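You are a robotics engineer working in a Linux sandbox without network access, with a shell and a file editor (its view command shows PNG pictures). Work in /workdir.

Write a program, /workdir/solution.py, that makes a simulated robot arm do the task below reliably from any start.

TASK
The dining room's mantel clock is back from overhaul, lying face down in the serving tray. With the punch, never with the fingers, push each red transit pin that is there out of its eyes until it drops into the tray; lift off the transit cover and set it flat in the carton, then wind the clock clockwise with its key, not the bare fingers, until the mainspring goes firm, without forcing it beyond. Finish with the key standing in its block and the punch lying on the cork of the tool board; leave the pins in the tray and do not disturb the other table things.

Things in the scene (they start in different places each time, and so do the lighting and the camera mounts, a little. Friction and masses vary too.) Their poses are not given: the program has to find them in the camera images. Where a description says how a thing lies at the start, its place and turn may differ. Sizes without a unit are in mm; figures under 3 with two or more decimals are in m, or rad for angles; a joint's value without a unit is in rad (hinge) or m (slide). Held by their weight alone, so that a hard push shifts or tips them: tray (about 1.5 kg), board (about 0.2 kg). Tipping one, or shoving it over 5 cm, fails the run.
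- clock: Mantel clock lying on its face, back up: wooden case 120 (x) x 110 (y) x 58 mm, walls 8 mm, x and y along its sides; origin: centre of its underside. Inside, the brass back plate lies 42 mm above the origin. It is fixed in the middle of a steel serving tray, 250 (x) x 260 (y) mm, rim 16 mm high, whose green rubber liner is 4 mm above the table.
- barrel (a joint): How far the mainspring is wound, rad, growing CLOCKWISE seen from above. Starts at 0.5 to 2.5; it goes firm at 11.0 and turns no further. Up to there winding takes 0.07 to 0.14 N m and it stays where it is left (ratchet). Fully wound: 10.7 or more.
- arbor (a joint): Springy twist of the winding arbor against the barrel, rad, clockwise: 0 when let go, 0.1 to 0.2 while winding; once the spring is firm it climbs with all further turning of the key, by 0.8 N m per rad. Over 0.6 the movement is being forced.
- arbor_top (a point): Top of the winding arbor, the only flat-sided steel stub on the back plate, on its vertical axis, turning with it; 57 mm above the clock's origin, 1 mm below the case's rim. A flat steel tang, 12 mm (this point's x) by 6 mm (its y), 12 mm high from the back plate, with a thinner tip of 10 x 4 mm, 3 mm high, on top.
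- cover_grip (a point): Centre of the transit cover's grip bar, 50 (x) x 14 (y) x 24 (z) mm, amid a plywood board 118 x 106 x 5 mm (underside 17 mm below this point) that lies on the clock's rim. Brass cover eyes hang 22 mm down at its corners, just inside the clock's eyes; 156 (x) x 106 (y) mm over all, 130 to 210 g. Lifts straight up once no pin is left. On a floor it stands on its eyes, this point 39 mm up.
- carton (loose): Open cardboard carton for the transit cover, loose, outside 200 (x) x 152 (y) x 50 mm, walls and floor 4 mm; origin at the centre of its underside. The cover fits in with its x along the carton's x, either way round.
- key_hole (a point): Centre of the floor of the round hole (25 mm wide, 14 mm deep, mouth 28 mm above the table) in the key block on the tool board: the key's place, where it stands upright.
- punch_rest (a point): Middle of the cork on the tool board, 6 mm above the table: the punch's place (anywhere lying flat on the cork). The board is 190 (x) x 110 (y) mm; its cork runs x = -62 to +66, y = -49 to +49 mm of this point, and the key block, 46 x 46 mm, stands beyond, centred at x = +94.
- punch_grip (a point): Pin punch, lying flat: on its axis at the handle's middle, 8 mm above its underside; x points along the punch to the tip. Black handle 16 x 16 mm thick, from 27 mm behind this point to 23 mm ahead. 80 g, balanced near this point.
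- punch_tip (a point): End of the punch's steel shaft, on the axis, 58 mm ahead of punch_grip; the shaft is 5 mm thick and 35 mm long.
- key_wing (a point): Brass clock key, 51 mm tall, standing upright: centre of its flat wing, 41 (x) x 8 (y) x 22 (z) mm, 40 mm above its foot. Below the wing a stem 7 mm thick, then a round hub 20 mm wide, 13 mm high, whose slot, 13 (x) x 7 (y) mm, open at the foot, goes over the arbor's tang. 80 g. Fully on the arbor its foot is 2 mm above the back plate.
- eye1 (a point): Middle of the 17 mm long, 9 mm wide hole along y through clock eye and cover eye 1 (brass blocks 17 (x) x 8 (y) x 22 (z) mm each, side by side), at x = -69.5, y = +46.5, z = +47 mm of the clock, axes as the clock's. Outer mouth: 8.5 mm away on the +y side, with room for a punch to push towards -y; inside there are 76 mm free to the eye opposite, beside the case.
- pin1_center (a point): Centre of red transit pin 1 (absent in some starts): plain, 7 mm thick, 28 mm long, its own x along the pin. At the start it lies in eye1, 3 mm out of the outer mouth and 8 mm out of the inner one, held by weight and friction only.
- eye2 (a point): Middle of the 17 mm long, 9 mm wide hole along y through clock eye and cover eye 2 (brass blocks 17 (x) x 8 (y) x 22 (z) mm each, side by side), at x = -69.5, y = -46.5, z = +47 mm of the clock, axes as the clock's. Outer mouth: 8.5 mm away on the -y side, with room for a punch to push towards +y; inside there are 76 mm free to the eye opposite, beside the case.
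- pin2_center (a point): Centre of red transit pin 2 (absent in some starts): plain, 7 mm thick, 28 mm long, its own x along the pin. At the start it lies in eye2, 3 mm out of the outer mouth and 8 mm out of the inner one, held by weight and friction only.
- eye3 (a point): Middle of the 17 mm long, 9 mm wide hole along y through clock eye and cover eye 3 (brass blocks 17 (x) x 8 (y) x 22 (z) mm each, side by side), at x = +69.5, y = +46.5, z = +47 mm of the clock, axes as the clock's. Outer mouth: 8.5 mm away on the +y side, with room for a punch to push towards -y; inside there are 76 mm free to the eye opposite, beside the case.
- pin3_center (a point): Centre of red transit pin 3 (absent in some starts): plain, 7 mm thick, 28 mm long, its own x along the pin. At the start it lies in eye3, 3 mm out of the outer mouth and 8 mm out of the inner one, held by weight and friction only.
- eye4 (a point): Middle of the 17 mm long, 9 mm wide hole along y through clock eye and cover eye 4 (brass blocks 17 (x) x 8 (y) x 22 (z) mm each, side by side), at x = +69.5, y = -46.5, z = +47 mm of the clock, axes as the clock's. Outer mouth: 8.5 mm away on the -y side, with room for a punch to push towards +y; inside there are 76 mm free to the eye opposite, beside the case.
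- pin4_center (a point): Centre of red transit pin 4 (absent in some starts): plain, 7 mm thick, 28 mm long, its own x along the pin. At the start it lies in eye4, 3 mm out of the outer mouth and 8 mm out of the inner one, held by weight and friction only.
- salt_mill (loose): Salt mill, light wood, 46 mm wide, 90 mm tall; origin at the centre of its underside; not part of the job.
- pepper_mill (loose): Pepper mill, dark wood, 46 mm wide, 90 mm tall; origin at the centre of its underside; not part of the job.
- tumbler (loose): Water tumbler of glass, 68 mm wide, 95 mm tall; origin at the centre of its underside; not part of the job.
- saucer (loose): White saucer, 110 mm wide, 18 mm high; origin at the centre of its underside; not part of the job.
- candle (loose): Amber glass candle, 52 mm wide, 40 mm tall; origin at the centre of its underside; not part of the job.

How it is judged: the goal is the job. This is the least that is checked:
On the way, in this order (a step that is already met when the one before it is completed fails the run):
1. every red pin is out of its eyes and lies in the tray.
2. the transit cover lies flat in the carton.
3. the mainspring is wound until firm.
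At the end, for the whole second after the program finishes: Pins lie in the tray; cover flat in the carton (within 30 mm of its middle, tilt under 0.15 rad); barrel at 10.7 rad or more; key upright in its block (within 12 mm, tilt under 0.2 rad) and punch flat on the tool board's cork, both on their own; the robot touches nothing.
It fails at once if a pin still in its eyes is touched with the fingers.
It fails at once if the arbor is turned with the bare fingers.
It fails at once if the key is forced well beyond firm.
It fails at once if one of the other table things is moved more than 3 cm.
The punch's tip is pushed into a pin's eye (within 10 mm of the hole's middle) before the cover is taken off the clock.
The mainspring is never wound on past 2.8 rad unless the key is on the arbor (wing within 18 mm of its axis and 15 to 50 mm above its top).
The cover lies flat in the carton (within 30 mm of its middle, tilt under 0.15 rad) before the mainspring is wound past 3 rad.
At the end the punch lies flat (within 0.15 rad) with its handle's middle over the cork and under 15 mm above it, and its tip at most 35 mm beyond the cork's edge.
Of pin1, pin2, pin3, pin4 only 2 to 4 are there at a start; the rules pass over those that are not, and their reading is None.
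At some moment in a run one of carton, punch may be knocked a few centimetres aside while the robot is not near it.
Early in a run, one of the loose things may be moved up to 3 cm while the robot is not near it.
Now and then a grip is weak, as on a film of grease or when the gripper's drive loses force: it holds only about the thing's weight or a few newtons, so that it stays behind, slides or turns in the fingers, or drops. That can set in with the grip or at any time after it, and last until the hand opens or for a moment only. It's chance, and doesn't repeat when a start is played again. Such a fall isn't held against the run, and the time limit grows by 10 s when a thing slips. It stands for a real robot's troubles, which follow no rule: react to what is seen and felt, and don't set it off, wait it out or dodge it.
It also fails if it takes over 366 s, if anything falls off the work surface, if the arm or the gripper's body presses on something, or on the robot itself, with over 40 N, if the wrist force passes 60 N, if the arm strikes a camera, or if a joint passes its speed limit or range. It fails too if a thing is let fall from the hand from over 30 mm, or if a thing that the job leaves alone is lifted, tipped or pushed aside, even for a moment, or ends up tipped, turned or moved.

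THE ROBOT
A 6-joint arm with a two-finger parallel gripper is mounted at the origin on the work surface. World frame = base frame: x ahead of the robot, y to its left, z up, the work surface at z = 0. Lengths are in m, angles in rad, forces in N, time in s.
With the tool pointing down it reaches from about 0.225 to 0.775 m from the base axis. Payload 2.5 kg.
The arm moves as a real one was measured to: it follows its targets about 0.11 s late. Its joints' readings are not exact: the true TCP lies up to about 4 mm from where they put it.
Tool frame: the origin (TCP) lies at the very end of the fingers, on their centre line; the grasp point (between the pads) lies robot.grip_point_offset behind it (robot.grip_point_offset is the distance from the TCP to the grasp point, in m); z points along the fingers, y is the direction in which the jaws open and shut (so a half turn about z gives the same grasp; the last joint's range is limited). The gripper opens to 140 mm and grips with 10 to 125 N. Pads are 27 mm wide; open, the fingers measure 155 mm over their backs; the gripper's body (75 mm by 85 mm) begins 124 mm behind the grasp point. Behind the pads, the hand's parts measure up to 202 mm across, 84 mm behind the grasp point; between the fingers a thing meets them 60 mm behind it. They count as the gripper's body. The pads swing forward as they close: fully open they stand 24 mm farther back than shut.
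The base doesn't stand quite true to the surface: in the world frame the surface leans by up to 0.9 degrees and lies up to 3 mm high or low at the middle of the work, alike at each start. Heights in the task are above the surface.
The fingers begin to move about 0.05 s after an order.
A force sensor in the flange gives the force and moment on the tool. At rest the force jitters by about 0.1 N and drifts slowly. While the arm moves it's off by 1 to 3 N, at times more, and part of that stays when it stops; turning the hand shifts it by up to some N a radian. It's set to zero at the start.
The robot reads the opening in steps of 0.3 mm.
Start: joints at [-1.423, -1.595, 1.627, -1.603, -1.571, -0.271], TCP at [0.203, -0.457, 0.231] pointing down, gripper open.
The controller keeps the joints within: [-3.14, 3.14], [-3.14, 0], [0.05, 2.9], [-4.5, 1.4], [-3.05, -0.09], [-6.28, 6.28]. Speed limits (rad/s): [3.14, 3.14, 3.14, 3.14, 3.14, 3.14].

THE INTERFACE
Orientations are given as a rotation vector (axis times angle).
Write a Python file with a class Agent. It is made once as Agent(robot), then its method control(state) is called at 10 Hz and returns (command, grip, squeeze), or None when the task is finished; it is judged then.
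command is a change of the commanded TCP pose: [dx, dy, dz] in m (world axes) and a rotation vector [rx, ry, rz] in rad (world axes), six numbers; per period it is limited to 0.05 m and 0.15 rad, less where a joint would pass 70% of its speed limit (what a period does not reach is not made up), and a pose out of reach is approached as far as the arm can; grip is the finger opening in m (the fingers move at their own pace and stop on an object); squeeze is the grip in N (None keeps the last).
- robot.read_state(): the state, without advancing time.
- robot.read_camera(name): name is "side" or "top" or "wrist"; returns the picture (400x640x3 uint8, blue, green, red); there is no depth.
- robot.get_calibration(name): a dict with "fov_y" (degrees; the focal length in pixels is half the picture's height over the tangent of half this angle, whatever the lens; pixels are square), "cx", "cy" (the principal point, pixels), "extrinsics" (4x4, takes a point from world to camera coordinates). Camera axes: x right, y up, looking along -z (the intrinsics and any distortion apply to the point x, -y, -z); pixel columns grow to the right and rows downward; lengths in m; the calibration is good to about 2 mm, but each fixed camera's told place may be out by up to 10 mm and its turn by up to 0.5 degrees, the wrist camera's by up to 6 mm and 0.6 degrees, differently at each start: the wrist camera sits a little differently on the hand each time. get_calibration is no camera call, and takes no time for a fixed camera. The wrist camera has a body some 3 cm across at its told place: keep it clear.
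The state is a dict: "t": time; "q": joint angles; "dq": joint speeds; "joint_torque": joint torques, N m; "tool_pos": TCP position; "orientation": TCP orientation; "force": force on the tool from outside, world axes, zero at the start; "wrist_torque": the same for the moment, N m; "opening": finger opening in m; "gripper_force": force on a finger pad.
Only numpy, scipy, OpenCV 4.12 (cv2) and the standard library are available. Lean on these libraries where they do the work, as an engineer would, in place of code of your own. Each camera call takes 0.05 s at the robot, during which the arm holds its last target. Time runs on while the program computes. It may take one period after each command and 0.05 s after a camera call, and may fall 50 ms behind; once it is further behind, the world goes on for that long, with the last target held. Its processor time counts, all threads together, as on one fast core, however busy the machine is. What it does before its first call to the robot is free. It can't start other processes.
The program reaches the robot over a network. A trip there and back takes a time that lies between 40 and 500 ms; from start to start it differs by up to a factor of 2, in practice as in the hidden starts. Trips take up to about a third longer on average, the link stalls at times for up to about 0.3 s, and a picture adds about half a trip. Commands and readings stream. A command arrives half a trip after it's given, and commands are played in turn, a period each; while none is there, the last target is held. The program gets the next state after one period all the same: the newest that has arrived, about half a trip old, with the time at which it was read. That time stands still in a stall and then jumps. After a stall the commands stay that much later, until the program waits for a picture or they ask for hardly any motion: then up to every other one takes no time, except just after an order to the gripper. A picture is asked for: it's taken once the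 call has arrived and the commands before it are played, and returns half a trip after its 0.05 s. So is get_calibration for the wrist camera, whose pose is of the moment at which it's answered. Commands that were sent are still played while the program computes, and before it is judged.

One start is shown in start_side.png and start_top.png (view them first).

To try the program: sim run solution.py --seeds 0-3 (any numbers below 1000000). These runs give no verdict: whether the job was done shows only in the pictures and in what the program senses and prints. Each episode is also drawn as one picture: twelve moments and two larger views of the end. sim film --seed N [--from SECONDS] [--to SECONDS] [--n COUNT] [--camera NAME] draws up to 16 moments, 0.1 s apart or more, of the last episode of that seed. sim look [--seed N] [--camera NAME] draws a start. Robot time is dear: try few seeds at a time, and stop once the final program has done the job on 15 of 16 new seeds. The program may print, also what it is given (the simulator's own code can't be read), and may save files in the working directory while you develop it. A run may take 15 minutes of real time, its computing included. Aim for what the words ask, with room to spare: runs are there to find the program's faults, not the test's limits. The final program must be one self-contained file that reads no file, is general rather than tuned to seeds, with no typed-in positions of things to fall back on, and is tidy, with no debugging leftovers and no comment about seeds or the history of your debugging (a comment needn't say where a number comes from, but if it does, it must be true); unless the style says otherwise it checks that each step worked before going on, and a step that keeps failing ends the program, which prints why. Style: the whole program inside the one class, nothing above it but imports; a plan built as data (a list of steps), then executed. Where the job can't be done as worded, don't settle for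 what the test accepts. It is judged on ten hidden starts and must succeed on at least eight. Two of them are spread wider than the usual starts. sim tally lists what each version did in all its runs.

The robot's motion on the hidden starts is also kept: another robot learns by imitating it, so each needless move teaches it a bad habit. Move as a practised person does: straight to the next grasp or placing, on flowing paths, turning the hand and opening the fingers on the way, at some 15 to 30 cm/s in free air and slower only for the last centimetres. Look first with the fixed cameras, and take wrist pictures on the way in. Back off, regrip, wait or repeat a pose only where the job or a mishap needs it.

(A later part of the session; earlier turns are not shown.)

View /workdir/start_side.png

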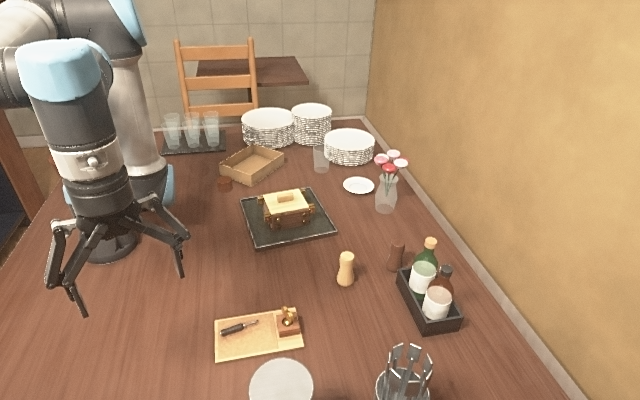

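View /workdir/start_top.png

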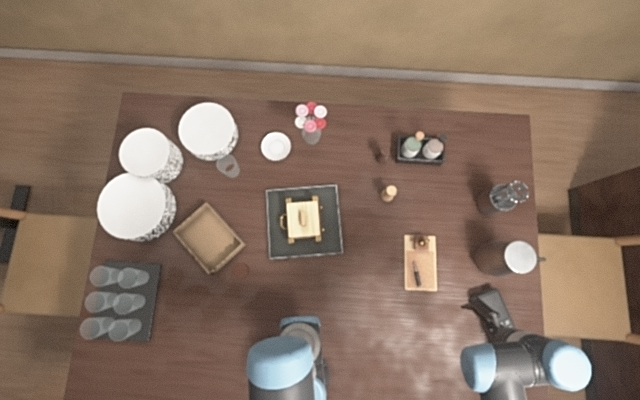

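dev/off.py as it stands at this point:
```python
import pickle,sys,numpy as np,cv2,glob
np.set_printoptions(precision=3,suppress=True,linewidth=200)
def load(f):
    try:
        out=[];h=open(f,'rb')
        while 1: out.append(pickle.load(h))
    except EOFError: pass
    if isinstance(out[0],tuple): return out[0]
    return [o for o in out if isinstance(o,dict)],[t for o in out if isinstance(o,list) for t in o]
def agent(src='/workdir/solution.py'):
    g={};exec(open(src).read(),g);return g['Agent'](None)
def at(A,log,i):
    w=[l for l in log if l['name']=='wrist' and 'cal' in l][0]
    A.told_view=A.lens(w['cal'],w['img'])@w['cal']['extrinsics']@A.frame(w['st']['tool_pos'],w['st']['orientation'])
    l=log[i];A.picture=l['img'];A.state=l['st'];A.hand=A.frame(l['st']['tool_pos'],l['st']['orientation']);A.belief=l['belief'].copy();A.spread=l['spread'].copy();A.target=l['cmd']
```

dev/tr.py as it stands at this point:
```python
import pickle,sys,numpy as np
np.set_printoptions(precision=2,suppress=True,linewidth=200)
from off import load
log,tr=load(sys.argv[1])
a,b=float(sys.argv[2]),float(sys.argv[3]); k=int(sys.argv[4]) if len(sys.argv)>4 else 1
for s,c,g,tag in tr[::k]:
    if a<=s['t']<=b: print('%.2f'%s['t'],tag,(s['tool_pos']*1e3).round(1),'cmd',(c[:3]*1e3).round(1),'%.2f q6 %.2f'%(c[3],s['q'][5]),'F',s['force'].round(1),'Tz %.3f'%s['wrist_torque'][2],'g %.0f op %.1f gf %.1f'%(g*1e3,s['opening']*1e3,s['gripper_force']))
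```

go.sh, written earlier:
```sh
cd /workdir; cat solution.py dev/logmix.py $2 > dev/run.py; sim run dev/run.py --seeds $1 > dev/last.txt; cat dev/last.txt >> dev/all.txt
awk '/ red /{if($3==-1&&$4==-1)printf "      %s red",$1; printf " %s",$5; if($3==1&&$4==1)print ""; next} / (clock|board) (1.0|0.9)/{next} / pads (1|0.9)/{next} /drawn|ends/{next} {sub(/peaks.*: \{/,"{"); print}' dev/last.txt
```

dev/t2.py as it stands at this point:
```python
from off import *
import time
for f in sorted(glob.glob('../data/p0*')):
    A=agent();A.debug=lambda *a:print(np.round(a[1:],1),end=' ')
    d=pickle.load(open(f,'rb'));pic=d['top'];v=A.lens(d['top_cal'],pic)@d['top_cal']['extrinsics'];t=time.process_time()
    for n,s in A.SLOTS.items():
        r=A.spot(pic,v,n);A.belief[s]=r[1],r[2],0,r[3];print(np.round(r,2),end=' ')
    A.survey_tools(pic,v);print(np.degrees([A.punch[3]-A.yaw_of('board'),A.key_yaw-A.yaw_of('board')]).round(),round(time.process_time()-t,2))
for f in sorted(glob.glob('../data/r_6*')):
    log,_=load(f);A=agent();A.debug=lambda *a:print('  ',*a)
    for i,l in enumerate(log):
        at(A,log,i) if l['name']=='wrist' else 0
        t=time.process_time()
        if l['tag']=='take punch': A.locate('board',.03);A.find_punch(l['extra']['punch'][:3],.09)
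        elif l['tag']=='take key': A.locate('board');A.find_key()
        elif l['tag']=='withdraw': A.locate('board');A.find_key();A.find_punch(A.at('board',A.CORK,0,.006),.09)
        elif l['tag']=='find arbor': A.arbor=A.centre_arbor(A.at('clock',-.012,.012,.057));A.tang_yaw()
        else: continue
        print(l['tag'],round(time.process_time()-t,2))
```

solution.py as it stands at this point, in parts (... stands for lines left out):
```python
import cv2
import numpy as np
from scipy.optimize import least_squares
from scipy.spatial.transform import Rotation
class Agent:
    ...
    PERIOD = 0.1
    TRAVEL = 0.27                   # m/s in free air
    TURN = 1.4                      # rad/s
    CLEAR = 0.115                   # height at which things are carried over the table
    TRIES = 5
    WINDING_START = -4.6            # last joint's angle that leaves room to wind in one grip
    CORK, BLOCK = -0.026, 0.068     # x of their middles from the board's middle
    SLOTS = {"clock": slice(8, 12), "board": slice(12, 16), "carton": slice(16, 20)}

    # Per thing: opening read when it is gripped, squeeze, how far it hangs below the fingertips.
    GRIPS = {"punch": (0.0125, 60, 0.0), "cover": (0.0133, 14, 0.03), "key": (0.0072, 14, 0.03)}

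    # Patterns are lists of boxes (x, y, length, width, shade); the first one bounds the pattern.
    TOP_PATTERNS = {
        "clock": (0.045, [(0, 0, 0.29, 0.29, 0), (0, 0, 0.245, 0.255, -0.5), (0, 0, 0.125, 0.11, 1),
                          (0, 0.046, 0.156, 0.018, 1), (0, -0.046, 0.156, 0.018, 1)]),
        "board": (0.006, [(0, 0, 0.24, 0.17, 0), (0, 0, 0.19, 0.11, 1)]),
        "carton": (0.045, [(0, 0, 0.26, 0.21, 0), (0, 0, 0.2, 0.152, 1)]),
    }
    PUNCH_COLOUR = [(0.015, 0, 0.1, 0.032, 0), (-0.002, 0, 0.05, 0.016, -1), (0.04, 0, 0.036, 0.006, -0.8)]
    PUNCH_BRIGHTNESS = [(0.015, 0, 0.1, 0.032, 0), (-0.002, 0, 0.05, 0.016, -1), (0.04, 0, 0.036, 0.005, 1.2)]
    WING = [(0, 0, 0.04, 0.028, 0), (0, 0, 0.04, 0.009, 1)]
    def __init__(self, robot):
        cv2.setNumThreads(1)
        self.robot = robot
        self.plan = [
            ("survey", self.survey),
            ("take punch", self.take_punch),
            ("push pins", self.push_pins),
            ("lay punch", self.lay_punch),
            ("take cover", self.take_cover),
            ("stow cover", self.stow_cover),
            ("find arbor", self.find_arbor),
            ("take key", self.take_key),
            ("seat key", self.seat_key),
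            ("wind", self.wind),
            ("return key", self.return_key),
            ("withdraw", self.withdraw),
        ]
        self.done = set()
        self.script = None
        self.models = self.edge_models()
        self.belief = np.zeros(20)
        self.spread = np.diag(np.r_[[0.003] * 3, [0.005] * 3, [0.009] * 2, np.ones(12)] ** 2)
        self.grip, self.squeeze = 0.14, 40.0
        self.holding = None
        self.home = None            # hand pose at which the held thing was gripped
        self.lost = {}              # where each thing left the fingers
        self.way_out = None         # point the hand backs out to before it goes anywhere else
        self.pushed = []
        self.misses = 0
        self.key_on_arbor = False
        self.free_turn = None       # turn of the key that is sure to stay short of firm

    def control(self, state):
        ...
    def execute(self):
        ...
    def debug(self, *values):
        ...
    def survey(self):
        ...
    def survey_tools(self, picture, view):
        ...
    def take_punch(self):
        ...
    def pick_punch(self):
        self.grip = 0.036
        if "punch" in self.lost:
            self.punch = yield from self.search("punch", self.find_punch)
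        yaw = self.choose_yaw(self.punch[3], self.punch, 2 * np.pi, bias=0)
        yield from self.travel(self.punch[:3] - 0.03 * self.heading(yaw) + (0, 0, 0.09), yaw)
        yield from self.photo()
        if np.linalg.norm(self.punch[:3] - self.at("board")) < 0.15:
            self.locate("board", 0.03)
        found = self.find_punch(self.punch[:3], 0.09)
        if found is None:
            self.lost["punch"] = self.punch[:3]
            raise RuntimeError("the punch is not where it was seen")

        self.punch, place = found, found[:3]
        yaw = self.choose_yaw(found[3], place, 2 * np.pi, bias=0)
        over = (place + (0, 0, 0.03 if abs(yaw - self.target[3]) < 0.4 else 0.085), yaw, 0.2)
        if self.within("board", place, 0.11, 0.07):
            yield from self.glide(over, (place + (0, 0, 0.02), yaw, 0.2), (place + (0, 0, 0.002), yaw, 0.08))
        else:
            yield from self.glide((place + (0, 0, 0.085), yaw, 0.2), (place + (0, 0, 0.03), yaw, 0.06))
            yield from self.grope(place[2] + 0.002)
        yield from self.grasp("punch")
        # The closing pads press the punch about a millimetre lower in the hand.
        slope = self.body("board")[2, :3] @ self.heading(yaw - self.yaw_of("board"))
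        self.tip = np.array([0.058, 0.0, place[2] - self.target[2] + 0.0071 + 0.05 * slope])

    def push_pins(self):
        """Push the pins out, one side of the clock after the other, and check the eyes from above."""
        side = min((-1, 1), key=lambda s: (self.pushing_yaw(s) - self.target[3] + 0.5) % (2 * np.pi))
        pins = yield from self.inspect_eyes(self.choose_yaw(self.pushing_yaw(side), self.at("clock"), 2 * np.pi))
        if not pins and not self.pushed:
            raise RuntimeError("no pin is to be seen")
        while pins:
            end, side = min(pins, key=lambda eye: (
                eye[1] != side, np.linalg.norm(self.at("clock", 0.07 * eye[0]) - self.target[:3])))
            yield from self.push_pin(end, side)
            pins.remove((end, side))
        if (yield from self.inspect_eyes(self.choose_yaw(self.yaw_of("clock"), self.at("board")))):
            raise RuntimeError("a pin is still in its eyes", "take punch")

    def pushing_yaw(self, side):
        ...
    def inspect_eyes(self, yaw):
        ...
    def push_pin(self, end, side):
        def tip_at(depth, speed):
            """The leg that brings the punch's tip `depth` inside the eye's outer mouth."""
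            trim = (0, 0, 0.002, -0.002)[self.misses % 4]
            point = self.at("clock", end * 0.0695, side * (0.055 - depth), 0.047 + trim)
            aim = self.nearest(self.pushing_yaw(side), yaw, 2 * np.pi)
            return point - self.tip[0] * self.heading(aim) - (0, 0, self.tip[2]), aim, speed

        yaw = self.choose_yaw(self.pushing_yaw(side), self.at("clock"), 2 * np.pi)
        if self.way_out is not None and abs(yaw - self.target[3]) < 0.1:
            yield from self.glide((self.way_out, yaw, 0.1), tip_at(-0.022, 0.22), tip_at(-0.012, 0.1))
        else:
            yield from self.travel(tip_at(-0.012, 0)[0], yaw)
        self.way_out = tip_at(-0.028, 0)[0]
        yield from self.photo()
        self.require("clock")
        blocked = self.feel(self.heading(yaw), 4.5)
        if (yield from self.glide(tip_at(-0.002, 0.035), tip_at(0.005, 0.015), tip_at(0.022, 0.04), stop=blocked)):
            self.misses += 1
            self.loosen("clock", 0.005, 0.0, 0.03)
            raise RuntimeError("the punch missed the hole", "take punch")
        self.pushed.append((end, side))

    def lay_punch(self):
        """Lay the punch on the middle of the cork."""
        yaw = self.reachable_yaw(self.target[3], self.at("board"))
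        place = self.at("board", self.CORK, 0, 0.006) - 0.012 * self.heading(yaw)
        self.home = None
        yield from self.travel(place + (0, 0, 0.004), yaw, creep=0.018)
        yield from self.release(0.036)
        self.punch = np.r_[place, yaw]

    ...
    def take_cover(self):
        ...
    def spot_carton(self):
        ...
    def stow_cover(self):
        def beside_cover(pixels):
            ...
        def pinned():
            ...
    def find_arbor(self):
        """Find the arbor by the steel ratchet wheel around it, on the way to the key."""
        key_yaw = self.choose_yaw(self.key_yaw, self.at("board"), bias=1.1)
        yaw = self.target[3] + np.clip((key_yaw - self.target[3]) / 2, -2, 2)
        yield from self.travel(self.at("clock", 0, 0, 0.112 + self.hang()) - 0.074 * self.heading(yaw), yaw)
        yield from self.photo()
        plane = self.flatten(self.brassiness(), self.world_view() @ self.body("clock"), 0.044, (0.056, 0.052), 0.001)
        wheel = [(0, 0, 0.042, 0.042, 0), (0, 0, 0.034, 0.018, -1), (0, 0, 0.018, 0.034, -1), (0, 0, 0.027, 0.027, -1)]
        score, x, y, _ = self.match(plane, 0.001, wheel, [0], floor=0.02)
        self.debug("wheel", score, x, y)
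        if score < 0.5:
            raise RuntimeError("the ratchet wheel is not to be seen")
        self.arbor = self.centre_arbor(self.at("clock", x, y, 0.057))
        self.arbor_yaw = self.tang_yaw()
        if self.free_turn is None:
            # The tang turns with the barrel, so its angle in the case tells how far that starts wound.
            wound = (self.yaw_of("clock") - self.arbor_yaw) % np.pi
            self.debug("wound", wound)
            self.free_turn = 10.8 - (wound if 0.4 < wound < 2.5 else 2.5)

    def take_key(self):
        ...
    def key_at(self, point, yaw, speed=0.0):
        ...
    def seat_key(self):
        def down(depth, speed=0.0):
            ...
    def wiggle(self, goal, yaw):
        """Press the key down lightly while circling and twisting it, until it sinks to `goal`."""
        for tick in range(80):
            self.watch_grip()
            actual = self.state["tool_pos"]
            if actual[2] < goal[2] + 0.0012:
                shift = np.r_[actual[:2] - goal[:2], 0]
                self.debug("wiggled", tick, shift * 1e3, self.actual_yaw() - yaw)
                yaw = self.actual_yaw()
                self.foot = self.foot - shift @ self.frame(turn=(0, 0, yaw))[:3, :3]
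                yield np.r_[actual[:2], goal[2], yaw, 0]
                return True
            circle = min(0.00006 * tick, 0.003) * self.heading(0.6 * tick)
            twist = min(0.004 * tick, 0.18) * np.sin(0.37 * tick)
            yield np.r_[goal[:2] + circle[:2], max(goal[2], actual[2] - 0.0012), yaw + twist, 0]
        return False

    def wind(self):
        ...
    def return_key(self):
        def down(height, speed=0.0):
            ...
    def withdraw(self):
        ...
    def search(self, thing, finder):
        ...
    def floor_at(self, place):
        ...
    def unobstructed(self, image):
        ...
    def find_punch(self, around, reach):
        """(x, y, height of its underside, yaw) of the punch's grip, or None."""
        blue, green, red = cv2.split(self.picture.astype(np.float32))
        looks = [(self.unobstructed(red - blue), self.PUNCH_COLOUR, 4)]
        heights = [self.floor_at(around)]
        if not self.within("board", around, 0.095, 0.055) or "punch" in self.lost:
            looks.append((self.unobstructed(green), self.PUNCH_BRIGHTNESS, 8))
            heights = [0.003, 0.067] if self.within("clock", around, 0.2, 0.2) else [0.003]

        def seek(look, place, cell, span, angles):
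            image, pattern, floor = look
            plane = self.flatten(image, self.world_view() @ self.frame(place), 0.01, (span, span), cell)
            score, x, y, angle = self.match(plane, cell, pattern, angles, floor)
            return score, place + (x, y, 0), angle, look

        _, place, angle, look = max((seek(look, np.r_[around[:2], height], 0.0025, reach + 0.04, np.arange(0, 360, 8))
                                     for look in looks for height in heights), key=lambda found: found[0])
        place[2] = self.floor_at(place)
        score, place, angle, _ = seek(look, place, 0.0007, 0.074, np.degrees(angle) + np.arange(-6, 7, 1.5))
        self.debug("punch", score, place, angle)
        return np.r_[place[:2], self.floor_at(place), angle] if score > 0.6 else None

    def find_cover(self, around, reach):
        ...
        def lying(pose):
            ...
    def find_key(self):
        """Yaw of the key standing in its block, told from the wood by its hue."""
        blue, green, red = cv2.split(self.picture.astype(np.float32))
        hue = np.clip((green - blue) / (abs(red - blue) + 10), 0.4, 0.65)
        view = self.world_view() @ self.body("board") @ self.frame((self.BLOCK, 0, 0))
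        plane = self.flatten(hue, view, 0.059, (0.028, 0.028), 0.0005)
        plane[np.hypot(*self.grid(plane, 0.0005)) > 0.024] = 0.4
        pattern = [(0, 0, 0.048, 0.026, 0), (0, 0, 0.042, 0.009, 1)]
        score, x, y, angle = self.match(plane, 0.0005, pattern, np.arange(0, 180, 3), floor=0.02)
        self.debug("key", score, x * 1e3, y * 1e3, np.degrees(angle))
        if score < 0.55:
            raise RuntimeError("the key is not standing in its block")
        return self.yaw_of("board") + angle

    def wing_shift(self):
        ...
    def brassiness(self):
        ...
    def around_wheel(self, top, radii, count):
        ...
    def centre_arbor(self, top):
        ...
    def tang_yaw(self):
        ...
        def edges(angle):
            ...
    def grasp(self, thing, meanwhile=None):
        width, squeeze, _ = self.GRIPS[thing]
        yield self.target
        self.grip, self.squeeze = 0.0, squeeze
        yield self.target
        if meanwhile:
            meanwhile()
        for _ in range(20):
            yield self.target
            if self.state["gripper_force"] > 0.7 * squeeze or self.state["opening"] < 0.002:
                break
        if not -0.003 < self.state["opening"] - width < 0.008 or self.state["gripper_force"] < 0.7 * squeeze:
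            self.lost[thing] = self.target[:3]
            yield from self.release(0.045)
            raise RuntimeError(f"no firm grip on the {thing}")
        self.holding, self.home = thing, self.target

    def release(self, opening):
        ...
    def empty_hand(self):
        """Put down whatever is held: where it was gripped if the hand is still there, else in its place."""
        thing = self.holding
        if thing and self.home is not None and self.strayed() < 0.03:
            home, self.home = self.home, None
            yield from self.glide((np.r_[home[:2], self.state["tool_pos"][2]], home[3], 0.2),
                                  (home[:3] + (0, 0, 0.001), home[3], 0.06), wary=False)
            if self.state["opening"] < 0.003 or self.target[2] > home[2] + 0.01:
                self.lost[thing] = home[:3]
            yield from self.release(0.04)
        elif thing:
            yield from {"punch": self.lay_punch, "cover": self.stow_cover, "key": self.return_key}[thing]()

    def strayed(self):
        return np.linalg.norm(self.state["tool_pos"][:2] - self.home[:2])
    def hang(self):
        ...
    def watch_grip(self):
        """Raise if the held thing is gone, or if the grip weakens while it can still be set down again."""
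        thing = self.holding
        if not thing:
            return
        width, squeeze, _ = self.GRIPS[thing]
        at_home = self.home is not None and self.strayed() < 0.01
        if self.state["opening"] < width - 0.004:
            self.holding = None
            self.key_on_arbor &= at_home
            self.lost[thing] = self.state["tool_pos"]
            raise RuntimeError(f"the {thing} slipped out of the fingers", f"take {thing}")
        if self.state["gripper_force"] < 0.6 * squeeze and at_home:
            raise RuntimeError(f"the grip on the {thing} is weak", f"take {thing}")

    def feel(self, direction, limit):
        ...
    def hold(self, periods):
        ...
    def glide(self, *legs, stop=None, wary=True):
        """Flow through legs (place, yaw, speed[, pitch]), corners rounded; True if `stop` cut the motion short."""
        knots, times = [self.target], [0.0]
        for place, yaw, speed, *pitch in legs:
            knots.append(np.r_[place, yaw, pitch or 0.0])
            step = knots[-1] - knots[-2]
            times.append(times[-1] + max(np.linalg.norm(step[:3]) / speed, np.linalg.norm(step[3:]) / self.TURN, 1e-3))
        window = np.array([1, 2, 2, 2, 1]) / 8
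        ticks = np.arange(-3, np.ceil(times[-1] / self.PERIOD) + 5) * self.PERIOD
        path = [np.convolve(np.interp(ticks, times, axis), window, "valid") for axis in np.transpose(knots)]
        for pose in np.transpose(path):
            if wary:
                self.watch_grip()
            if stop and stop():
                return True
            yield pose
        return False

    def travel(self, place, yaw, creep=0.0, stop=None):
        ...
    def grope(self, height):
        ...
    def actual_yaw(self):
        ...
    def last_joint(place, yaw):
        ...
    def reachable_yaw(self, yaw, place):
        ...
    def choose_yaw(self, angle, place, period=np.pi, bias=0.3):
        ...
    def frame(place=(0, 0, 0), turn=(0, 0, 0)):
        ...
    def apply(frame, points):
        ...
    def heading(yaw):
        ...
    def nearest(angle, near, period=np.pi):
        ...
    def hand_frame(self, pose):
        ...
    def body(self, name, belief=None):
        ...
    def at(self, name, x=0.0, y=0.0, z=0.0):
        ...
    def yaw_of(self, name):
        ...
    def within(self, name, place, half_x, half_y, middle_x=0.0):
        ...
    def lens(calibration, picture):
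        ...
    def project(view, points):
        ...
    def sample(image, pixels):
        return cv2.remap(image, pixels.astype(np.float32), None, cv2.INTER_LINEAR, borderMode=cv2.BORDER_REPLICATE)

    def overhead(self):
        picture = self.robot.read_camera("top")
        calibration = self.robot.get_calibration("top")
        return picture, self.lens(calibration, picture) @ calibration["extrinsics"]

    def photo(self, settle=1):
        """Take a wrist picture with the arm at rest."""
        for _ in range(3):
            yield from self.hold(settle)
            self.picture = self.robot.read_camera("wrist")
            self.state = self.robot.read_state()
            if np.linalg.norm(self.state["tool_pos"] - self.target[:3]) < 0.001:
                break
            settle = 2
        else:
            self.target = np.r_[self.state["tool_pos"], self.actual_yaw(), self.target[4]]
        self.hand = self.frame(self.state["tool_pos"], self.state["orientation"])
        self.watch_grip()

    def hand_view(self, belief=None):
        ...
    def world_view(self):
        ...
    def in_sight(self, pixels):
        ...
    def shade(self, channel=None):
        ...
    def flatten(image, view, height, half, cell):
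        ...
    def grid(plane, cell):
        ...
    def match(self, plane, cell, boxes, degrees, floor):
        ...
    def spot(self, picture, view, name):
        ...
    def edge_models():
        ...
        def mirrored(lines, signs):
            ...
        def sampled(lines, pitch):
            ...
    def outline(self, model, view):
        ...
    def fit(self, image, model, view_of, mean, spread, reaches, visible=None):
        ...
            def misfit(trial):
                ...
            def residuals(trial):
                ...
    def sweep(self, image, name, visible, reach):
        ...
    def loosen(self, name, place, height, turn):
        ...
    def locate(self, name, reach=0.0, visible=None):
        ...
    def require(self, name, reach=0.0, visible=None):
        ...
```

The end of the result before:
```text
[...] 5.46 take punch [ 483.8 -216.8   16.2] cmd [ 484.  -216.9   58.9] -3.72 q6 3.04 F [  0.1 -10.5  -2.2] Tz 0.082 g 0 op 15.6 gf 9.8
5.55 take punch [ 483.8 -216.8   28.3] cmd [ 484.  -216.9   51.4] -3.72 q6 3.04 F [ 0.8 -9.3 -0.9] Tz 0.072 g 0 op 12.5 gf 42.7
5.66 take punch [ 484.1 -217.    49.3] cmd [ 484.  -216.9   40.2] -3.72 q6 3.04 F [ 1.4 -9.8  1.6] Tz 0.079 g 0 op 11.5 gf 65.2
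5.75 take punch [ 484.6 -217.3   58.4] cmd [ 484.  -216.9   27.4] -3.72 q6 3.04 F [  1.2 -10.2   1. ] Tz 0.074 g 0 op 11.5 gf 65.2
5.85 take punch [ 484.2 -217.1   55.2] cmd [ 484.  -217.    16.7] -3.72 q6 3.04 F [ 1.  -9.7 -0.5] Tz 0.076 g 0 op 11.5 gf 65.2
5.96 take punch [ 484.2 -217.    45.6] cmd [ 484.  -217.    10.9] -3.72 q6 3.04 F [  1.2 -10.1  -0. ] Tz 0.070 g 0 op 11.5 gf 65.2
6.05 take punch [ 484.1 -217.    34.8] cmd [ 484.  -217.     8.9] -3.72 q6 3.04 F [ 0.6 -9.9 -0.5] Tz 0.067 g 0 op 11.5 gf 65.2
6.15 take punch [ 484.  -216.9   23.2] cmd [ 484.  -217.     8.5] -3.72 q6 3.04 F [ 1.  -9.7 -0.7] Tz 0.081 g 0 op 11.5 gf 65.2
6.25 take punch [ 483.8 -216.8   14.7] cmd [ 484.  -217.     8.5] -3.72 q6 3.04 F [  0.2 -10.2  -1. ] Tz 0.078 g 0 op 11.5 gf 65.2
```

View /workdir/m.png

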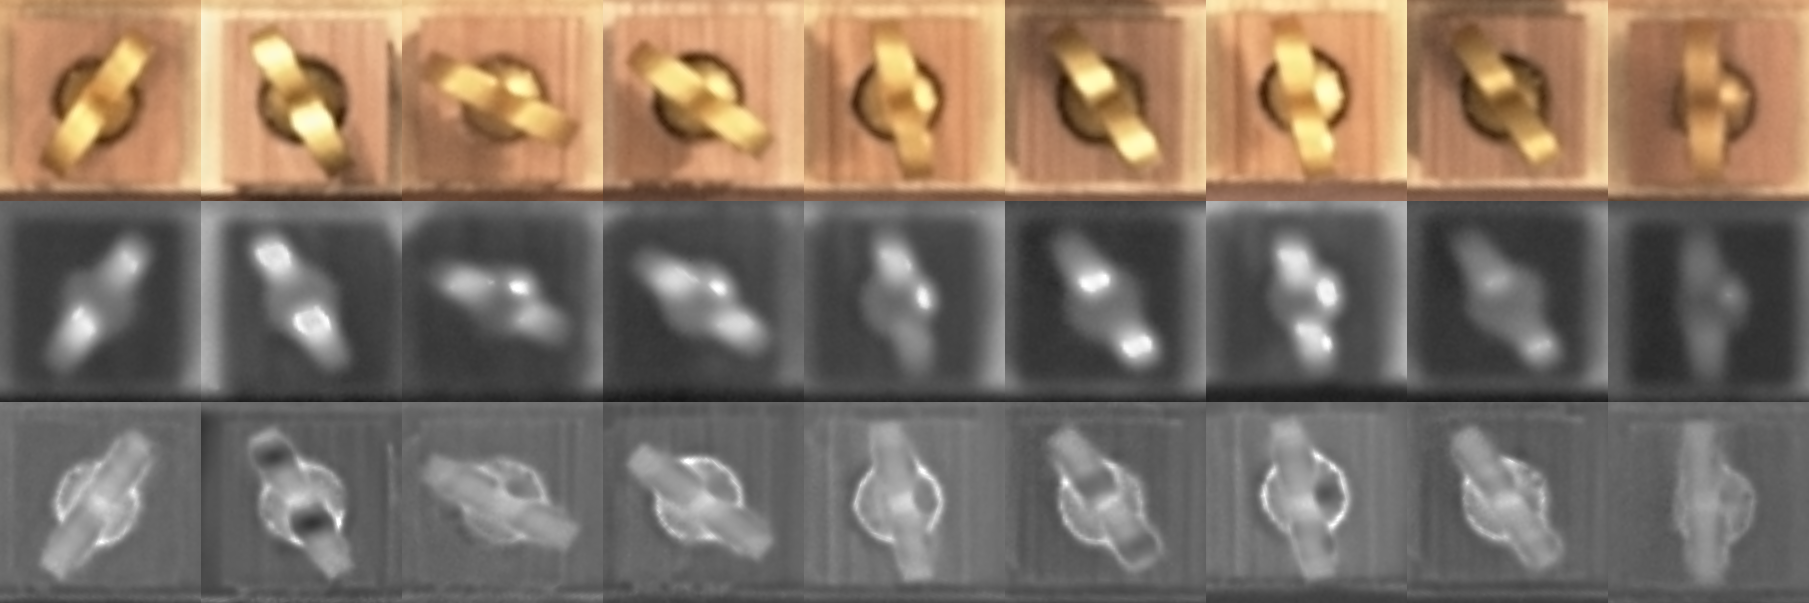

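```bash
cd /workdir; cat > dev/ed.py <<'E'
s=open('/workdir/solution.py').read()
def R(a,b,n=1):
    global s
    assert s.count(a)==n,(s.count(a),a); s=s.replace(a,b)
def between(a,b,new):
    global s
    i=s.index(a);j=s.index(b,i);s=s[:i]+new+s[j:]
def save(): open('/workdir/solution.py','w').write(s)
E
cd dev; python3 - <<'E'
import ed;from ed import R,between,save
R('"punch": (0.0125, 60, 0.0)','"punch": (0.0145, 25, 0.0)')
between('''        blue, green, red = cv2.split(self.picture.astype(np.float32))
        hue =''','        self.debug("key"','''        view = self.world_view() @ self.body("board") @ self.frame((self.BLOCK, 0, 0))
        plane = self.flatten(self.picture, view, 0.057, (0.024, 0.024), 0.0005)
        blue, green, red = cv2.split(plane)
        x, y = self.grid(plane, 0.0005)
        block = (abs(x) < 0.019) & (abs(y) < 0.019)
        cues = ((green - blue) / (abs(red - blue) + 10), (green - blue) / (green + 20))
        brass = sum(np.clip((cue - np.median(cue[block])) / 0.1, 0, 1) for cue in cues) * block
        score, x, y, angle = self.match(brass, 0.0005, self.WING, np.arange(0, 180, 3), floor=0.2)
''')
R('told from the wood by its hue','told from the wood by hue and saturation')
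R("self.free_turn = 10.8 -","self.free_turn = 10.95 -")
between('''            home, self.home = self.home, None''','        elif thing:','''            home, self.home = self.home, None
            above = home[:3] + (0, 0, 0.016)
            yield from self.glide((np.r_[home[:2], max(self.state["tool_pos"][2], above[2])], home[3], 0.15),
                                  (above, home[3], 0.08), wary=False)
            yield from self.hold(3)
            if self.state["opening"] > 0.003:
                yield from self.grope(home[2] + 0.001)
            if thing == "cover" and (self.state["opening"] < 0.003 or self.target[2] > home[2] + 0.005):
                self.lost[thing] = home[:3]
            yield from self.release(0.04)
''')
R('''        yield from self.travel(place + (0, 0, 0.004), yaw, creep=0.018)
''','''        if self.doubtful:
            yield from self.travel(place + (0, 0, 0.022), yaw, creep=0.015)
            yield from self.hold(3)
            yield from self.grope(place[2] + 0.003)
        else:
            yield from self.travel(place + (0, 0, 0.0035), yaw, creep=0.018)
''')
R('''        self.holding, self.home = thing, self.target
''','''        self.holding, self.home, self.doubtful = thing, self.target, False
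''')
R('''        if self.state["gripper_force"] < 0.6 * squeeze and at_home:
            raise RuntimeError(f"the grip on the {thing} is weak", f"take {thing}")
''','''        if self.state["gripper_force"] < 0.6 * squeeze and not self.doubtful:
            self.doubtful = True
            if at_home or (thing == "punch" and "push pins" not in self.done):
                raise RuntimeError(f"the grip on the {thing} is weak", f"take {thing}")
''')
R('''            self.misses += 1
''','''            self.misses, self.doubtful = self.misses + 1, True
''')
R('''        self.lost = {} ''','''        self.doubtful = False       # whether it may have slid in the fingers since
        self.lost = {} ''')
save()
E
cat > t3.py <<'E'
from off import *
for f in sorted(glob.glob('../data/r_6*')):
    log,_=load(f);A=agent();A.debug=lambda *a:print('  ',*a) if a[0]=='key' else 0
    for i,l in enumerate(log):
        if l['tag'] in('take key','withdraw'): at(A,log,i);A.locate('board');A.find_key()
E
python3 t3.py
cat > touch.py <<'E'


class Agent(Agent):
    def push_pin(self,end,side):
        yaw=self.choose_yaw(self.pushing_yaw(side),self.at('clock'),2*np.pi)
        P=lambda d,z:self.at('clock',end*.0715,side*(.055-d),z)-.058*self.heading(yaw)-(0,0,self.tip[2])
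        yield from self.travel(P(-.012,.047),yaw); yield from self.photo(); self.require('clock')
        yield from self.glide((P(-.012,.066),yaw,.1),(P(.006,.066),yaw,.1),(P(.006,.063),yaw,.03)); yield from self.hold(6)
        f=self.state['force'][2]; z0=P(.006,.0605)[2]
        for i in range(50):
            yield self.target-(0,0,.0001,0,0)
            if self.state['force'][2]-f>1.2: break
        print('contact err mm',round((self.state['tool_pos'][2]-z0)*1e3,2),self.state['opening'],self.state['gripper_force'])
        self.plan=self.plan[:3]; self.done|={'push pins'}
        raise RuntimeError('end')
E
bash go.sh 11-14 dev/touch.py | grep -v red
```

```text
   key 0.7168061137199402 0.11061587104123718 -0.6984011233337103 54.0
   key 0.6282144784927368 2.049038105676658 -0.5490381056766584 119.99999999999999
   key 0.7174445986747742 -0.3535533905932738 -0.6123724356957946 14.999999999999998
   key 0.6036940813064575 2.9630650217854133 -0.4693033951206928 81.0
   key 0.6578234434127808 -0.1470157664651985 -0.6916548014802256 33.0
   key 0.644895076751709 1.7905002860220987 0.21002077457904758 63.0
   key 0.7116678357124329 -0.22414386804201344 -1.0953353488403288 14.999999999999998
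   key 0.6625005602836609 0.6601410503592006 0.25340440728340036 66.0
   key 0.7247681021690369 -0.4193352839727121 -0.27231951750751354 33.0
   key 0.6120109558105469 -0.45677272882130043 0.2033683215379001 66.0
   key 0.6091054081916809 -0.9135454576426009 0.4067366430758002 66.0
   key 0.7246179580688477 0.052335956242943835 -0.9986295347545737 3.0000000000000004
   key 0.7193790674209595 0.052335956242943835 -0.9986295347545737 3.0000000000000004
   key 0.7114946842193604 0.052335956242943835 -0.9986295347545737 3.0000000000000004
   key 0.7180975675582886 0.052335956242943835 -0.9986295347545737 3.0000000000000004
   key 0.7176050543785095 0.052335956242943835 -0.9986295347545737 3.0000000000000004
seed 11: ran (15.48 s, 0.21 s of it while the program computed)
  {'wrist_N': 3.77, 'joint_speed': 0.34}
  printed:
    /workdir/data/r_7124798426.pkl
      2.5 punch 0.87 [0.355, -0.369, 0.003] 0.026
    contact err mm -1.66 0.014577 26.09072595834732
    14.0 s, push pins: end
    The clock is wound and the tools are back in their places.
seed 12: ran (25.81 s, 0.07 s of it while the program computed)
  {'wrist_N': 13.83, 'joint_speed': 0.5}
  printed:
    /workdir/data/r_7124850582.pkl
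      3.5 punch 0.858 [0.387, -0.428, 0.003] 2.016
    6.1 s, push pins: the grip on the punch is weak
      11.5 punch 0.855 [0.382, -0.418, 0.003] 2.513
    contact err mm -2.35 0.014577 25.82248091697693
    24.4 s, push pins: end
    The clock is wound and the tools are back in their places.
seed 13: ran (15.1 s, 0.15 s of it while the program computed)
  {'wrist_N': 4.1, 'joint_speed': 0.34}
  printed:
    /workdir/data/r_7124856629.pkl
      0.5 pads 0.886
      2.2 punch 0.849 [0.348, -0.396, 0.002] 0.026
    contact err mm -1.61 0.014577 25.89657336473465
    13.7 s, push pins: end
    The clock is wound and the tools are back in their places.
seed 14: ran (16.07 s, 0.16 s of it while the program computed)
  {'wrist_N': 4.56, 'joint_speed': 0.34}
  printed:
    /workdir/data/r_7124762429.pkl
      2.8 punch 0.8 [0.389, -0.321, 0.002] 0.559
    contact err mm -2.32 0.014577 25.773582458496094
    14.6 s, push pins: end
    The clock is wound and the tools are back in their places.
4 run
```

```bash
cd /workdir/dev; python3 - <<'E'
from off import *
for f in ['7124798426','7124850582','7124856629','7124762429']:
    log,tr=load(f'../data/r_{f}.pkl');t=[x for x in tr if x[3]=='push pins'][-22:]
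    print([(round(float(s['tool_pos'][2]-t[-1][0]['tool_pos'][2])*1e3,2),round(float(s['force'][2]),1)) for s,*_ in t])
E
python3 tr.py ../data/r_7124850582.pkl 5.2 13 2 | cut -c1-140
```

```text
[(1.97, -0.1), (1.87, 0.3), (1.77, 0.2), (1.65, 0.3), (1.57, -0.1), (1.47, 0.2), (1.36, -0.2), (1.27, -0.4), (1.17, -0.3), (1.07, -0.3), (0.97, -0.1), (0.87, -0.2), (0.77, -0.2), (0.66, -0.4), (0.57, -0.4), (0.47, -0.6), (0.37, -0.4), (0.29, -0.1), (0.21, 0.3), (0.14, 0.4), (0.06, 1.1), (0.0, 1.6)]
[(2.09, -0.6), (1.99, -0.6), (1.89, -0.4), (1.8, -0.9), (1.69, -0.7), (1.59, -0.8), (1.5, -0.6), (1.39, -0.7), (1.29, -0.6), (1.19, -0.6), (1.1, -0.8), (0.99, -0.6), (0.89, -1.0), (0.79, -0.5), (0.7, -1.2), (0.59, -0.9), (0.49, -0.8), (0.38, -0.9), (0.29, -1.0), (0.19, -1.0), (0.09, -1.2), (0.0, -1.2)]
[(2.05, -0.4), (1.95, -0.2), (1.85, -0.3), (1.74, -0.3), (1.64, -0.7), (1.54, -0.8), (1.45, -0.5), (1.35, -0.5), (1.24, -0.5), (1.14, -0.1), (1.05, -0.5), (0.95, -0.6), (0.85, -0.6), (0.74, -0.2), (0.65, -0.0), (0.55, 0.2), (0.45, 0.1), (0.35, -0.2), (0.25, 0.4), (0.15, 0.1), (0.06, 0.5), (0.0, 0.9)]
[(2.08, -1.1), (1.97, -0.9), (1.87, -1.0), (1.77, -0.8), (1.67, -0.8), (1.57, -0.7), (1.47, -1.0), (1.37, -0.9), (1.27, -1.0), (1.17, -0.8), (1.07, -0.7), (0.97, -0.5), (0.87, -0.8), (0.77, -0.7), (0.67, -0.8), (0.58, -0.8), (0.47, -0.8), (0.37, -0.6), (0.28, -1.2), (0.17, -0.9), (0.08, -1.1), (0.0, -0.9)]
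5.22 push pins [ 386.8 -428.3    5.1] cmd [ 386.8 -428.3   35.3] -4.27 q6 3.20 F [ 1.1  0.9 -1.2] Tz -0.038 g 0 op 14.6 gf 25.6
5.42 push pins [ 386.6 -428.    15.4] cmd [ 387.5 -425.2   82.8] -4.26 q6 3.20 F [ 0.4  1.2 -2.8] Tz -0.031 g 0 op 14.6 gf 25.6
5.63 push pins [ 386.9 -428.    52.8] cmd [ 393.4 -400.   111.2] -4.15 q6 3.20 F [ 1.2  1.4 -2.8] Tz -0.031 g 0 op 14.6 gf 25.6
5.83 push pins [ 389.5 -417.9   95. ] cmd [ 404.7 -351.4  115.9] -3.96 q6 3.17 F [ 1.8 -1.5  0.8] Tz 0.004 g 0 op 14.6 gf 25.6
6.03 push pins [ 397.7 -382.9  113.7] cmd [ 417.  -298.8  116.5] -3.75 q6 3.07 F [ 0.9 -0.2 -0.1] Tz -0.009 g 0 op 14.6 gf 25.6
6.23 take punch [ 409.5 -332.   116.1] cmd [ 413.1 -311.8  116.3] -3.75 q6 2.94 F [-0.3  0.7 -0.2] Tz 0.008 g 0 op 15.6 gf 9.2
6.42 take punch [ 416.  -302.9  116.6] cmd [ 401.5 -350.6  115.8] -3.75 q6 2.86 F [ 2.3  2.3 -1.2] Tz 0.022 g 0 op 15.6 gf 9.2
6.63 take punch [ 409.5 -324.5  116.2] cmd [ 388.2 -395.2  107.8] -3.75 q6 2.82 F [1.7 2.  0.1] Tz -0.011 g 0 op 15.6 gf 9.2
6.83 take punch [ 397.1 -366.6  114.5] cmd [ 382.  -415.9   76.7] -3.75 q6 2.75 F [ 0.1  1.2 -0. ] Tz -0.030 g 0 op 15.6 gf 9.2
7.03 take punch [ 385.9 -403.6   98.7] cmd [ 381.4 -417.8   41.3] -3.75 q6 2.70 F [1.2 0.4 0.6] Tz -0.011 g 0 op 15.6 gf 9.2
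7.23 take punch [ 381.7 -417.    62.4] cmd [ 381.4 -417.8   27.2] -3.75 q6 2.68 F [ 0.6  0.1 -0.5] Tz 0.007 g 0 op 15.6 gf 9.2
7.43 take punch [ 381.3 -417.6   34.6] cmd [ 381.4 -417.8   24.9] -3.75 q6 2.68 F [ 1.7 -0.3 -0.9] Tz 0.013 g 0 op 15.6 gf 8.9
7.63 take punch [ 381.3 -417.6   25.9] cmd [ 381.4 -417.8   24.9] -3.75 q6 2.68 F [ 1.1  0.7 -0. ] Tz -0.007 g 0 op 13.9 gf 32.2
7.83 take punch [ 381.4 -417.7   24.9] cmd [ 381.4 -417.8   23.9] -3.75 q6 2.68 F [ 0.8  0.4 -0.3] Tz 0.003 g 0 op 13.9 gf 32.2
8.03 take punch [ 381.4 -417.7   24.8] cmd [ 381.4 -417.8   21.9] -3.75 q6 2.68 F [ 1.3  0.8 -0. ] Tz -0.005 g 0 op 13.9 gf 32.2
8.23 take punch [ 381.4 -417.7   23.1] cmd [ 381.4 -417.8   19.9] -3.75 q6 2.68 F [ 1.3  1.7 -0.9] Tz -0.014 g 0 op 13.9 gf 32.2
8.43 take punch [ 381.4 -417.7   21.2] cmd [ 381.4 -417.8   17.9] -3.75 q6 2.68 F [ 0.9  1.  -0.5] Tz -0.017 g 0 op 13.9 gf 32.2
8.63 take punch [ 381.4 -417.7   19.1] cmd [ 381.4 -417.8   15.9] -3.75 q6 2.68 F [ 1.2  1.5 -0.4] Tz -0.020 g 0 op 13.9 gf 32.2
8.82 take punch [ 381.4 -417.7   17.2] cmd [ 381.4 -417.8   13.9] -3.75 q6 2.68 F [ 1.   1.6 -0.2] Tz -0.016 g 0 op 13.9 gf 32.2
9.03 take punch [ 381.4 -417.7   15.1] cmd [ 381.4 -417.8   11.9] -3.75 q6 2.68 F [ 0.8  1.5 -0.1] Tz -0.027 g 0 op 13.9 gf 32.2
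9.23 take punch [ 381.4 -417.7   13.1] cmd [ 381.4 -417.8    9.9] -3.75 q6 2.68 F [1.  0.7 0.6] Tz -0.012 g 0 op 13.9 gf 32.2
9.43 take punch [ 381.4 -417.7   11.1] cmd [ 381.4 -417.8    7.9] -3.75 q6 2.68 F [ 0.7  0.7 -0.3] Tz -0.003 g 0 op 13.9 gf 32.2
9.63 take punch [ 381.4 -417.7    9.1] cmd [ 381.4 -417.8    5.9] -3.75 q6 2.68 F [1.3 0.5 0.3] Tz 0.004 g 0 op 13.9 gf 32.2
9.83 take punch [ 381.5 -417.8    7.2] cmd [ 381.4 -417.8    5.9] -3.75 q6 2.68 F [0.  2.1 6.5] Tz -0.005 g 36 op 13.9 gf 32.8
10.03 take punch [ 381.8 -418.4    6.9] cmd [ 381.4 -417.8    5.9] -3.75 q6 2.68 F [1.2 0.7 0.7] Tz -0.012 g 36 op 18.0 gf 0.0
10.23 take punch [ 381.4 -417.8    5.9] cmd [ 381.4 -417.8   19.4] -3.75 q6 2.68 F [ 1.1  1.  -0.2] Tz -0.011 g 36 op 35.9 gf 0.0
10.43 take punch [ 381.3 -417.6    9. ] cmd [ 381.4 -417.8   59.9] -3.75 q6 2.68 F [ 1.1  1.2 -1.2] Tz -0.004 g 36 op 35.9 gf 0.0
10.63 take punch [ 381.3 -417.7   32.5] cmd [ 388.8 -422.9   94.2] -3.75 q6 2.68 F [ 0.5  0.8 -1.4] Tz -0.004 g 36 op 35.9 gf 0.0
10.83 take punch [ 383.6 -419.5   75.3] cmd [ 401.1 -431.5   97.2] -3.75 q6 2.68 F [2.1 1.7 1.1] Tz -0.001 g 36 op 35.9 gf 0.0
11.03 take punch [ 393.6 -426.5   97.1] cmd [ 406.  -435.    92.9] -3.75 q6 2.69 F [0.9 1.3 1.2] Tz -0.039 g 36 op 35.9 gf 0.0
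11.23 take punch [ 403.7 -433.4   94.8] cmd [ 405.1 -434.3   90.7] -3.75 q6 2.70 F [ 1.2  0.4 -0.1] Tz 0.000 g 36 op 35.9 gf 0.0
11.68 take punch [ 406.  -435.    92.8] cmd [ 397.9 -429.3   72.7] -3.76 q6 2.70 F [1.  0.8 1. ] Tz -0.012 g 36 op 35.9 gf 0.0
11.87 take punch [ 403.2 -433.1   85.9] cmd [ 386.9 -421.6   40.5] -3.77 q6 2.70 F [1.7 1.1 0.3] Tz -0.007 g 36 op 35.9 gf 0.0
12.07 take punch [ 393.7 -426.5   60.9] cmd [ 382.  -418.2   15.6] -3.77 q6 2.70 F [1.4 0.5 1.1] Tz 0.002 g 36 op 35.9 gf 0.0
12.28 take punch [ 384.7 -420.1   30.3] cmd [ 381.7 -418.     6. ] -3.77 q6 2.70 F [0.2 1.8 0.5] Tz -0.022 g 36 op 35.9 gf 0.0
12.47 take punch [ 381.8 -418.    11.3] cmd [ 381.7 -418.     4.6] -3.77 q6 2.70 F [ 0.9  1.7 -0.6] Tz -0.014 g 36 op 35.9 gf 0.0
12.68 take punch [ 381.6 -417.9    5.2] cmd [ 381.7 -418.     4.6] -3.77 q6 2.70 F [ 0.6  2.2 -0.5] Tz -0.049 g 0 op 35.9 gf 0.0
12.88 take punch [ 381.7 -418.     4.6] cmd [ 381.7 -418.     4.6] -3.77 q6 2.70 F [0.6 2.1 0.2] Tz -0.054 g 0 op 31.9 gf 0.0
```

```bash
cd /workdir/dev; sed -i 's/range(50)/range(90)/' touch.py; cat >> touch.py <<'E'
    def grasp(self,thing,meanwhile=None):
        self.GRIPS=dict(self.GRIPS,punch=(0.0135,SQ,0)); yield from super().grasp(thing); print('lean',np.degrees(self.belief[6:8]).round(2),'mount',np.degrees(self.belief[3:6]).round(2))
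E
for q in 25 60; do sed "s/SQ/$q/" touch.py > touch_$q.py; bash go.sh 12-15 dev/touch_$q.py | grep 'seed\|contact\|lean\| s, p.*g'; grep 'board\|clock' last.txt | grep -v The; done
```

```text
seed 12: ran (18.53 s, 0.13 s of it while the program computed)
    lean [ 0.07 -0.09] mount [ 0.09 -0.04 -0.15]
    contact err mm -2.88 0.014577 25.70163756608963
seed 13: ran (15.18 s, 0.15 s of it while the program computed)
    lean [ 0.11 -0.05] mount [-0.09 -0.01  0.09]
    contact err mm -1.68 0.014577 25.92014729976654
seed 14: ran (16.33 s, 0.12 s of it while the program computed)
    lean [0.31 0.17] mount [ 0.1   0.04 -0.01]
    contact err mm -2.52 0.014577 25.861347019672394
seed 15: ran (15.92 s, 0.16 s of it while the program computed)
    lean [-0.02  0.2 ] mount [-0.05 -0.03  0.19]
    contact err mm -1.39 0.014577 26.027470529079437
      3.5 board 1.0 [397.09, -415.42, -3.13, -174.79]
      8.6 clock 0.959 [509.29, 106.58, 5.4, -224.53]
      10.0 clock 0.988 [509.36, 106.23, 5.32, -225.34]
      2.2 board 1.0 [394.95, -435.66, -3.61, -222.83]
      6.5 clock 0.98 [602.72, 18.57, 4.36, -161.69]
      7.9 clock 1.0 [602.93, 17.2, 3.26, -165.55]
      2.7 board 1.0 [402.17, -314.89, -4.32, -277.06]
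      6.6 clock 0.953 [575.9, -25.21, 3.03, 257.05]
      8.1 clock 1.0 [576.22, -25.98, 2.67, 255.07]
      2.6 board 1.0 [387.11, -346.46, -3.94, 188.41]
      7.3 clock 0.966 [544.74, 150.95, 3.54, -311.13]
      8.8 clock 1.0 [545.25, 150.33, 2.98, -312.64]
seed 12: ran (18.23 s, 0.15 s of it while the program computed)
    lean [ 0.07 -0.09] mount [ 0.09 -0.04 -0.15]
    contact err mm -2.62 0.012204 60.885175466537476
seed 13: ran (19.96 s, 0.29 s of it while the program computed)
    lean [ 0.11 -0.07] mount [-0.08 -0.02  0.08]
    4.1 s, push pins: the grip on the punch is weak
    lean [ 0.11 -0.07] mount [-0.08 -0.02  0.08]
    contact err mm -1.96 0.012543 60.01517951488495
seed 14: ran (16.27 s, 0.16 s of it while the program computed)
    lean [0.3  0.19] mount [ 0.11  0.04 -0.01]
    contact err mm -2.39 0.012543 59.86044466495514
seed 15: ran (15.72 s, 0.16 s of it while the program computed)
    lean [-0.02  0.19] mount [-0.04 -0.02  0.16]
    contact err mm -1.21 0.012543 59.907875061035156
      3.5 board 1.0 [397.09, -415.42, -3.13, -174.79]
      8.7 clock 0.953 [509.29, 106.58, 5.4, -224.59]
      10.0 clock 0.988 [509.37, 106.26, 5.32, -225.46]
      2.2 board 1.0 [395.05, -435.7, -3.62, -222.98]
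      6.5 board 0.99 [393.82, -436.07, -3.72, -226.06]
      11.0 clock 0.953 [602.57, 18.03, 4.44, -163.73]
      12.3 clock 0.976 [602.73, 17.24, 3.61, -165.8]
      2.7 board 1.0 [402.24, -314.91, -4.26, -277.16]
      6.7 clock 0.959 [575.91, -25.18, 3.09, 257.0]
      8.1 clock 1.0 [576.24, -25.96, 2.72, 254.92]
      2.6 board 1.0 [387.05, -346.52, -4.03, 187.71]
      7.3 clock 0.966 [544.77, 150.87, 3.49, -311.76]
      8.8 clock 1.0 [545.3, 150.31, 2.94, -312.89]
```

```bash
cd /workdir/dev; python3 - <<'E'
import ed;from ed import R,between,save
between('''        yield from self.grasp("punch")''','''    def push_pins''','''        yield from self.grasp("punch", meanwhile=self.gauge_punch)

    def gauge_punch(self):
        """A second, closer picture of the board gives the height at which the punch lies in the fingers."""
        self.snap()
        if self.within("board", self.punch, 0.11, 0.07):
            self.locate("board")
        tip = self.punch[:3] + 0.05 * self.heading(self.punch[3])
        x, y, _ = self.apply(np.linalg.inv(self.body("board")), tip)
        self.tip_height = self.at("board", x, y, 0.014)[2] - self.target[2]

''')
R("point - self.tip[0] * self.heading(aim) - (0, 0, self.tip[2])","point - 0.058 * self.heading(aim) - (0, 0, self.tip_height)")
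R('''            self.picture = self.robot.read_camera("wrist")
            self.state = self.robot.read_state()
''','''            self.snap()
''')
R('''        self.hand = self.frame(self.state["tool_pos"], self.state["orientation"])
        self.watch_grip()
''','''        self.watch_grip()
''')
R('''    def photo(self''','''    def snap(self):
        self.picture = self.robot.read_camera("wrist")
        self.state = self.robot.read_state()
        self.hand = self.frame(self.state["tool_pos"], self.state["orientation"])

    def photo(self''')
save()
E
cat > touch.py <<'E'


class Agent(Agent):
    def push_pin(self,end,side):
        yaw=self.choose_yaw(self.pushing_yaw(side),self.at('clock'),2*np.pi)
        P=lambda d,z:self.at('clock',end*.0715,side*(.055-d),z)-.058*self.heading(yaw)-(0,0,self.tip_height)
        yield from self.travel(P(-.012,.047),yaw); yield from self.photo(); self.require('clock')
        yield from self.glide((P(-.012,.066),yaw,.1),(P(.006,.066),yaw,.1),(P(.006,.0635),yaw,.03)); yield from self.hold(5)
        f=self.state['force'][2]; z0=P(.006,.0605)[2]; self.tag='touch'
        for i in range(60):
            yield self.target-(0,0,.00015,0,0)
            if self.state['force'][2]-f>2: break
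        print('contact err mm',round((self.state['tool_pos'][2]-z0)*1e3,2))
        self.plan=self.plan[:3]; self.done|={'push pins'}
        raise RuntimeError('end')
E
mkdir -p ../data/old; mv ../data/r_7* ../data/old; bash go.sh 0-3,12-19 dev/touch.py | grep -v 'red\|punch 0\|The\|end$\|printed\|wrist_N'
```

```text
seed 0: ran (14.9 s, 0.17 s of it while the program computed)
    /workdir/data/r_7373329216.pkl
    contact err mm -0.58
seed 1: ran (14.86 s, 0.17 s of it while the program computed)
    /workdir/data/r_7373337680.pkl
    contact err mm -0.21
seed 2: ran (16.42 s, 0.16 s of it while the program computed)
    /workdir/data/r_7373473620.pkl
    contact err mm -1.0
seed 3: ran (13.92 s, 0.16 s of it while the program computed)
    /workdir/data/r_7373453897.pkl
    contact err mm 0.29
seed 12: ran (16.53 s, 0.2 s of it while the program computed)
    /workdir/data/r_7412955080.pkl
    contact err mm -1.83
seed 13: ran (13.77 s, 0.2 s of it while the program computed)
    /workdir/data/r_7414072372.pkl
    contact err mm -0.95
seed 14: ran (14.47 s, 0.2 s of it while the program computed)
    /workdir/data/r_7416795778.pkl
    contact err mm -1.45
seed 15: ran (27.05 s, 0.37 s of it while the program computed)
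    /workdir/data/r_7419995149.pkl
      0.6 pads 0.786
    4.5 s, push pins: the grip on the punch is weak
    10.1 s, push pins: the grip on the punch is weak
    contact err mm -0.95
seed 16: ran (13.12 s, 0.17 s of it while the program computed)
    /workdir/data/r_7450924492.pkl
    contact err mm -0.8
seed 17: ran (19.99 s, 0.24 s of it while the program computed)
    /workdir/data/r_7452663406.pkl
    4.3 s, push pins: the grip on the punch is weak
    contact err mm -0.38
seed 18: ran (15.73 s, 0.14 s of it while the program computed)
    /workdir/data/r_7455601415.pkl
    contact err mm -2.74
seed 19: ran (15.54 s, 0.2 s of it while the program computed)
    /workdir/data/r_7487831186.pkl
    contact err mm -1.14
12 run
```

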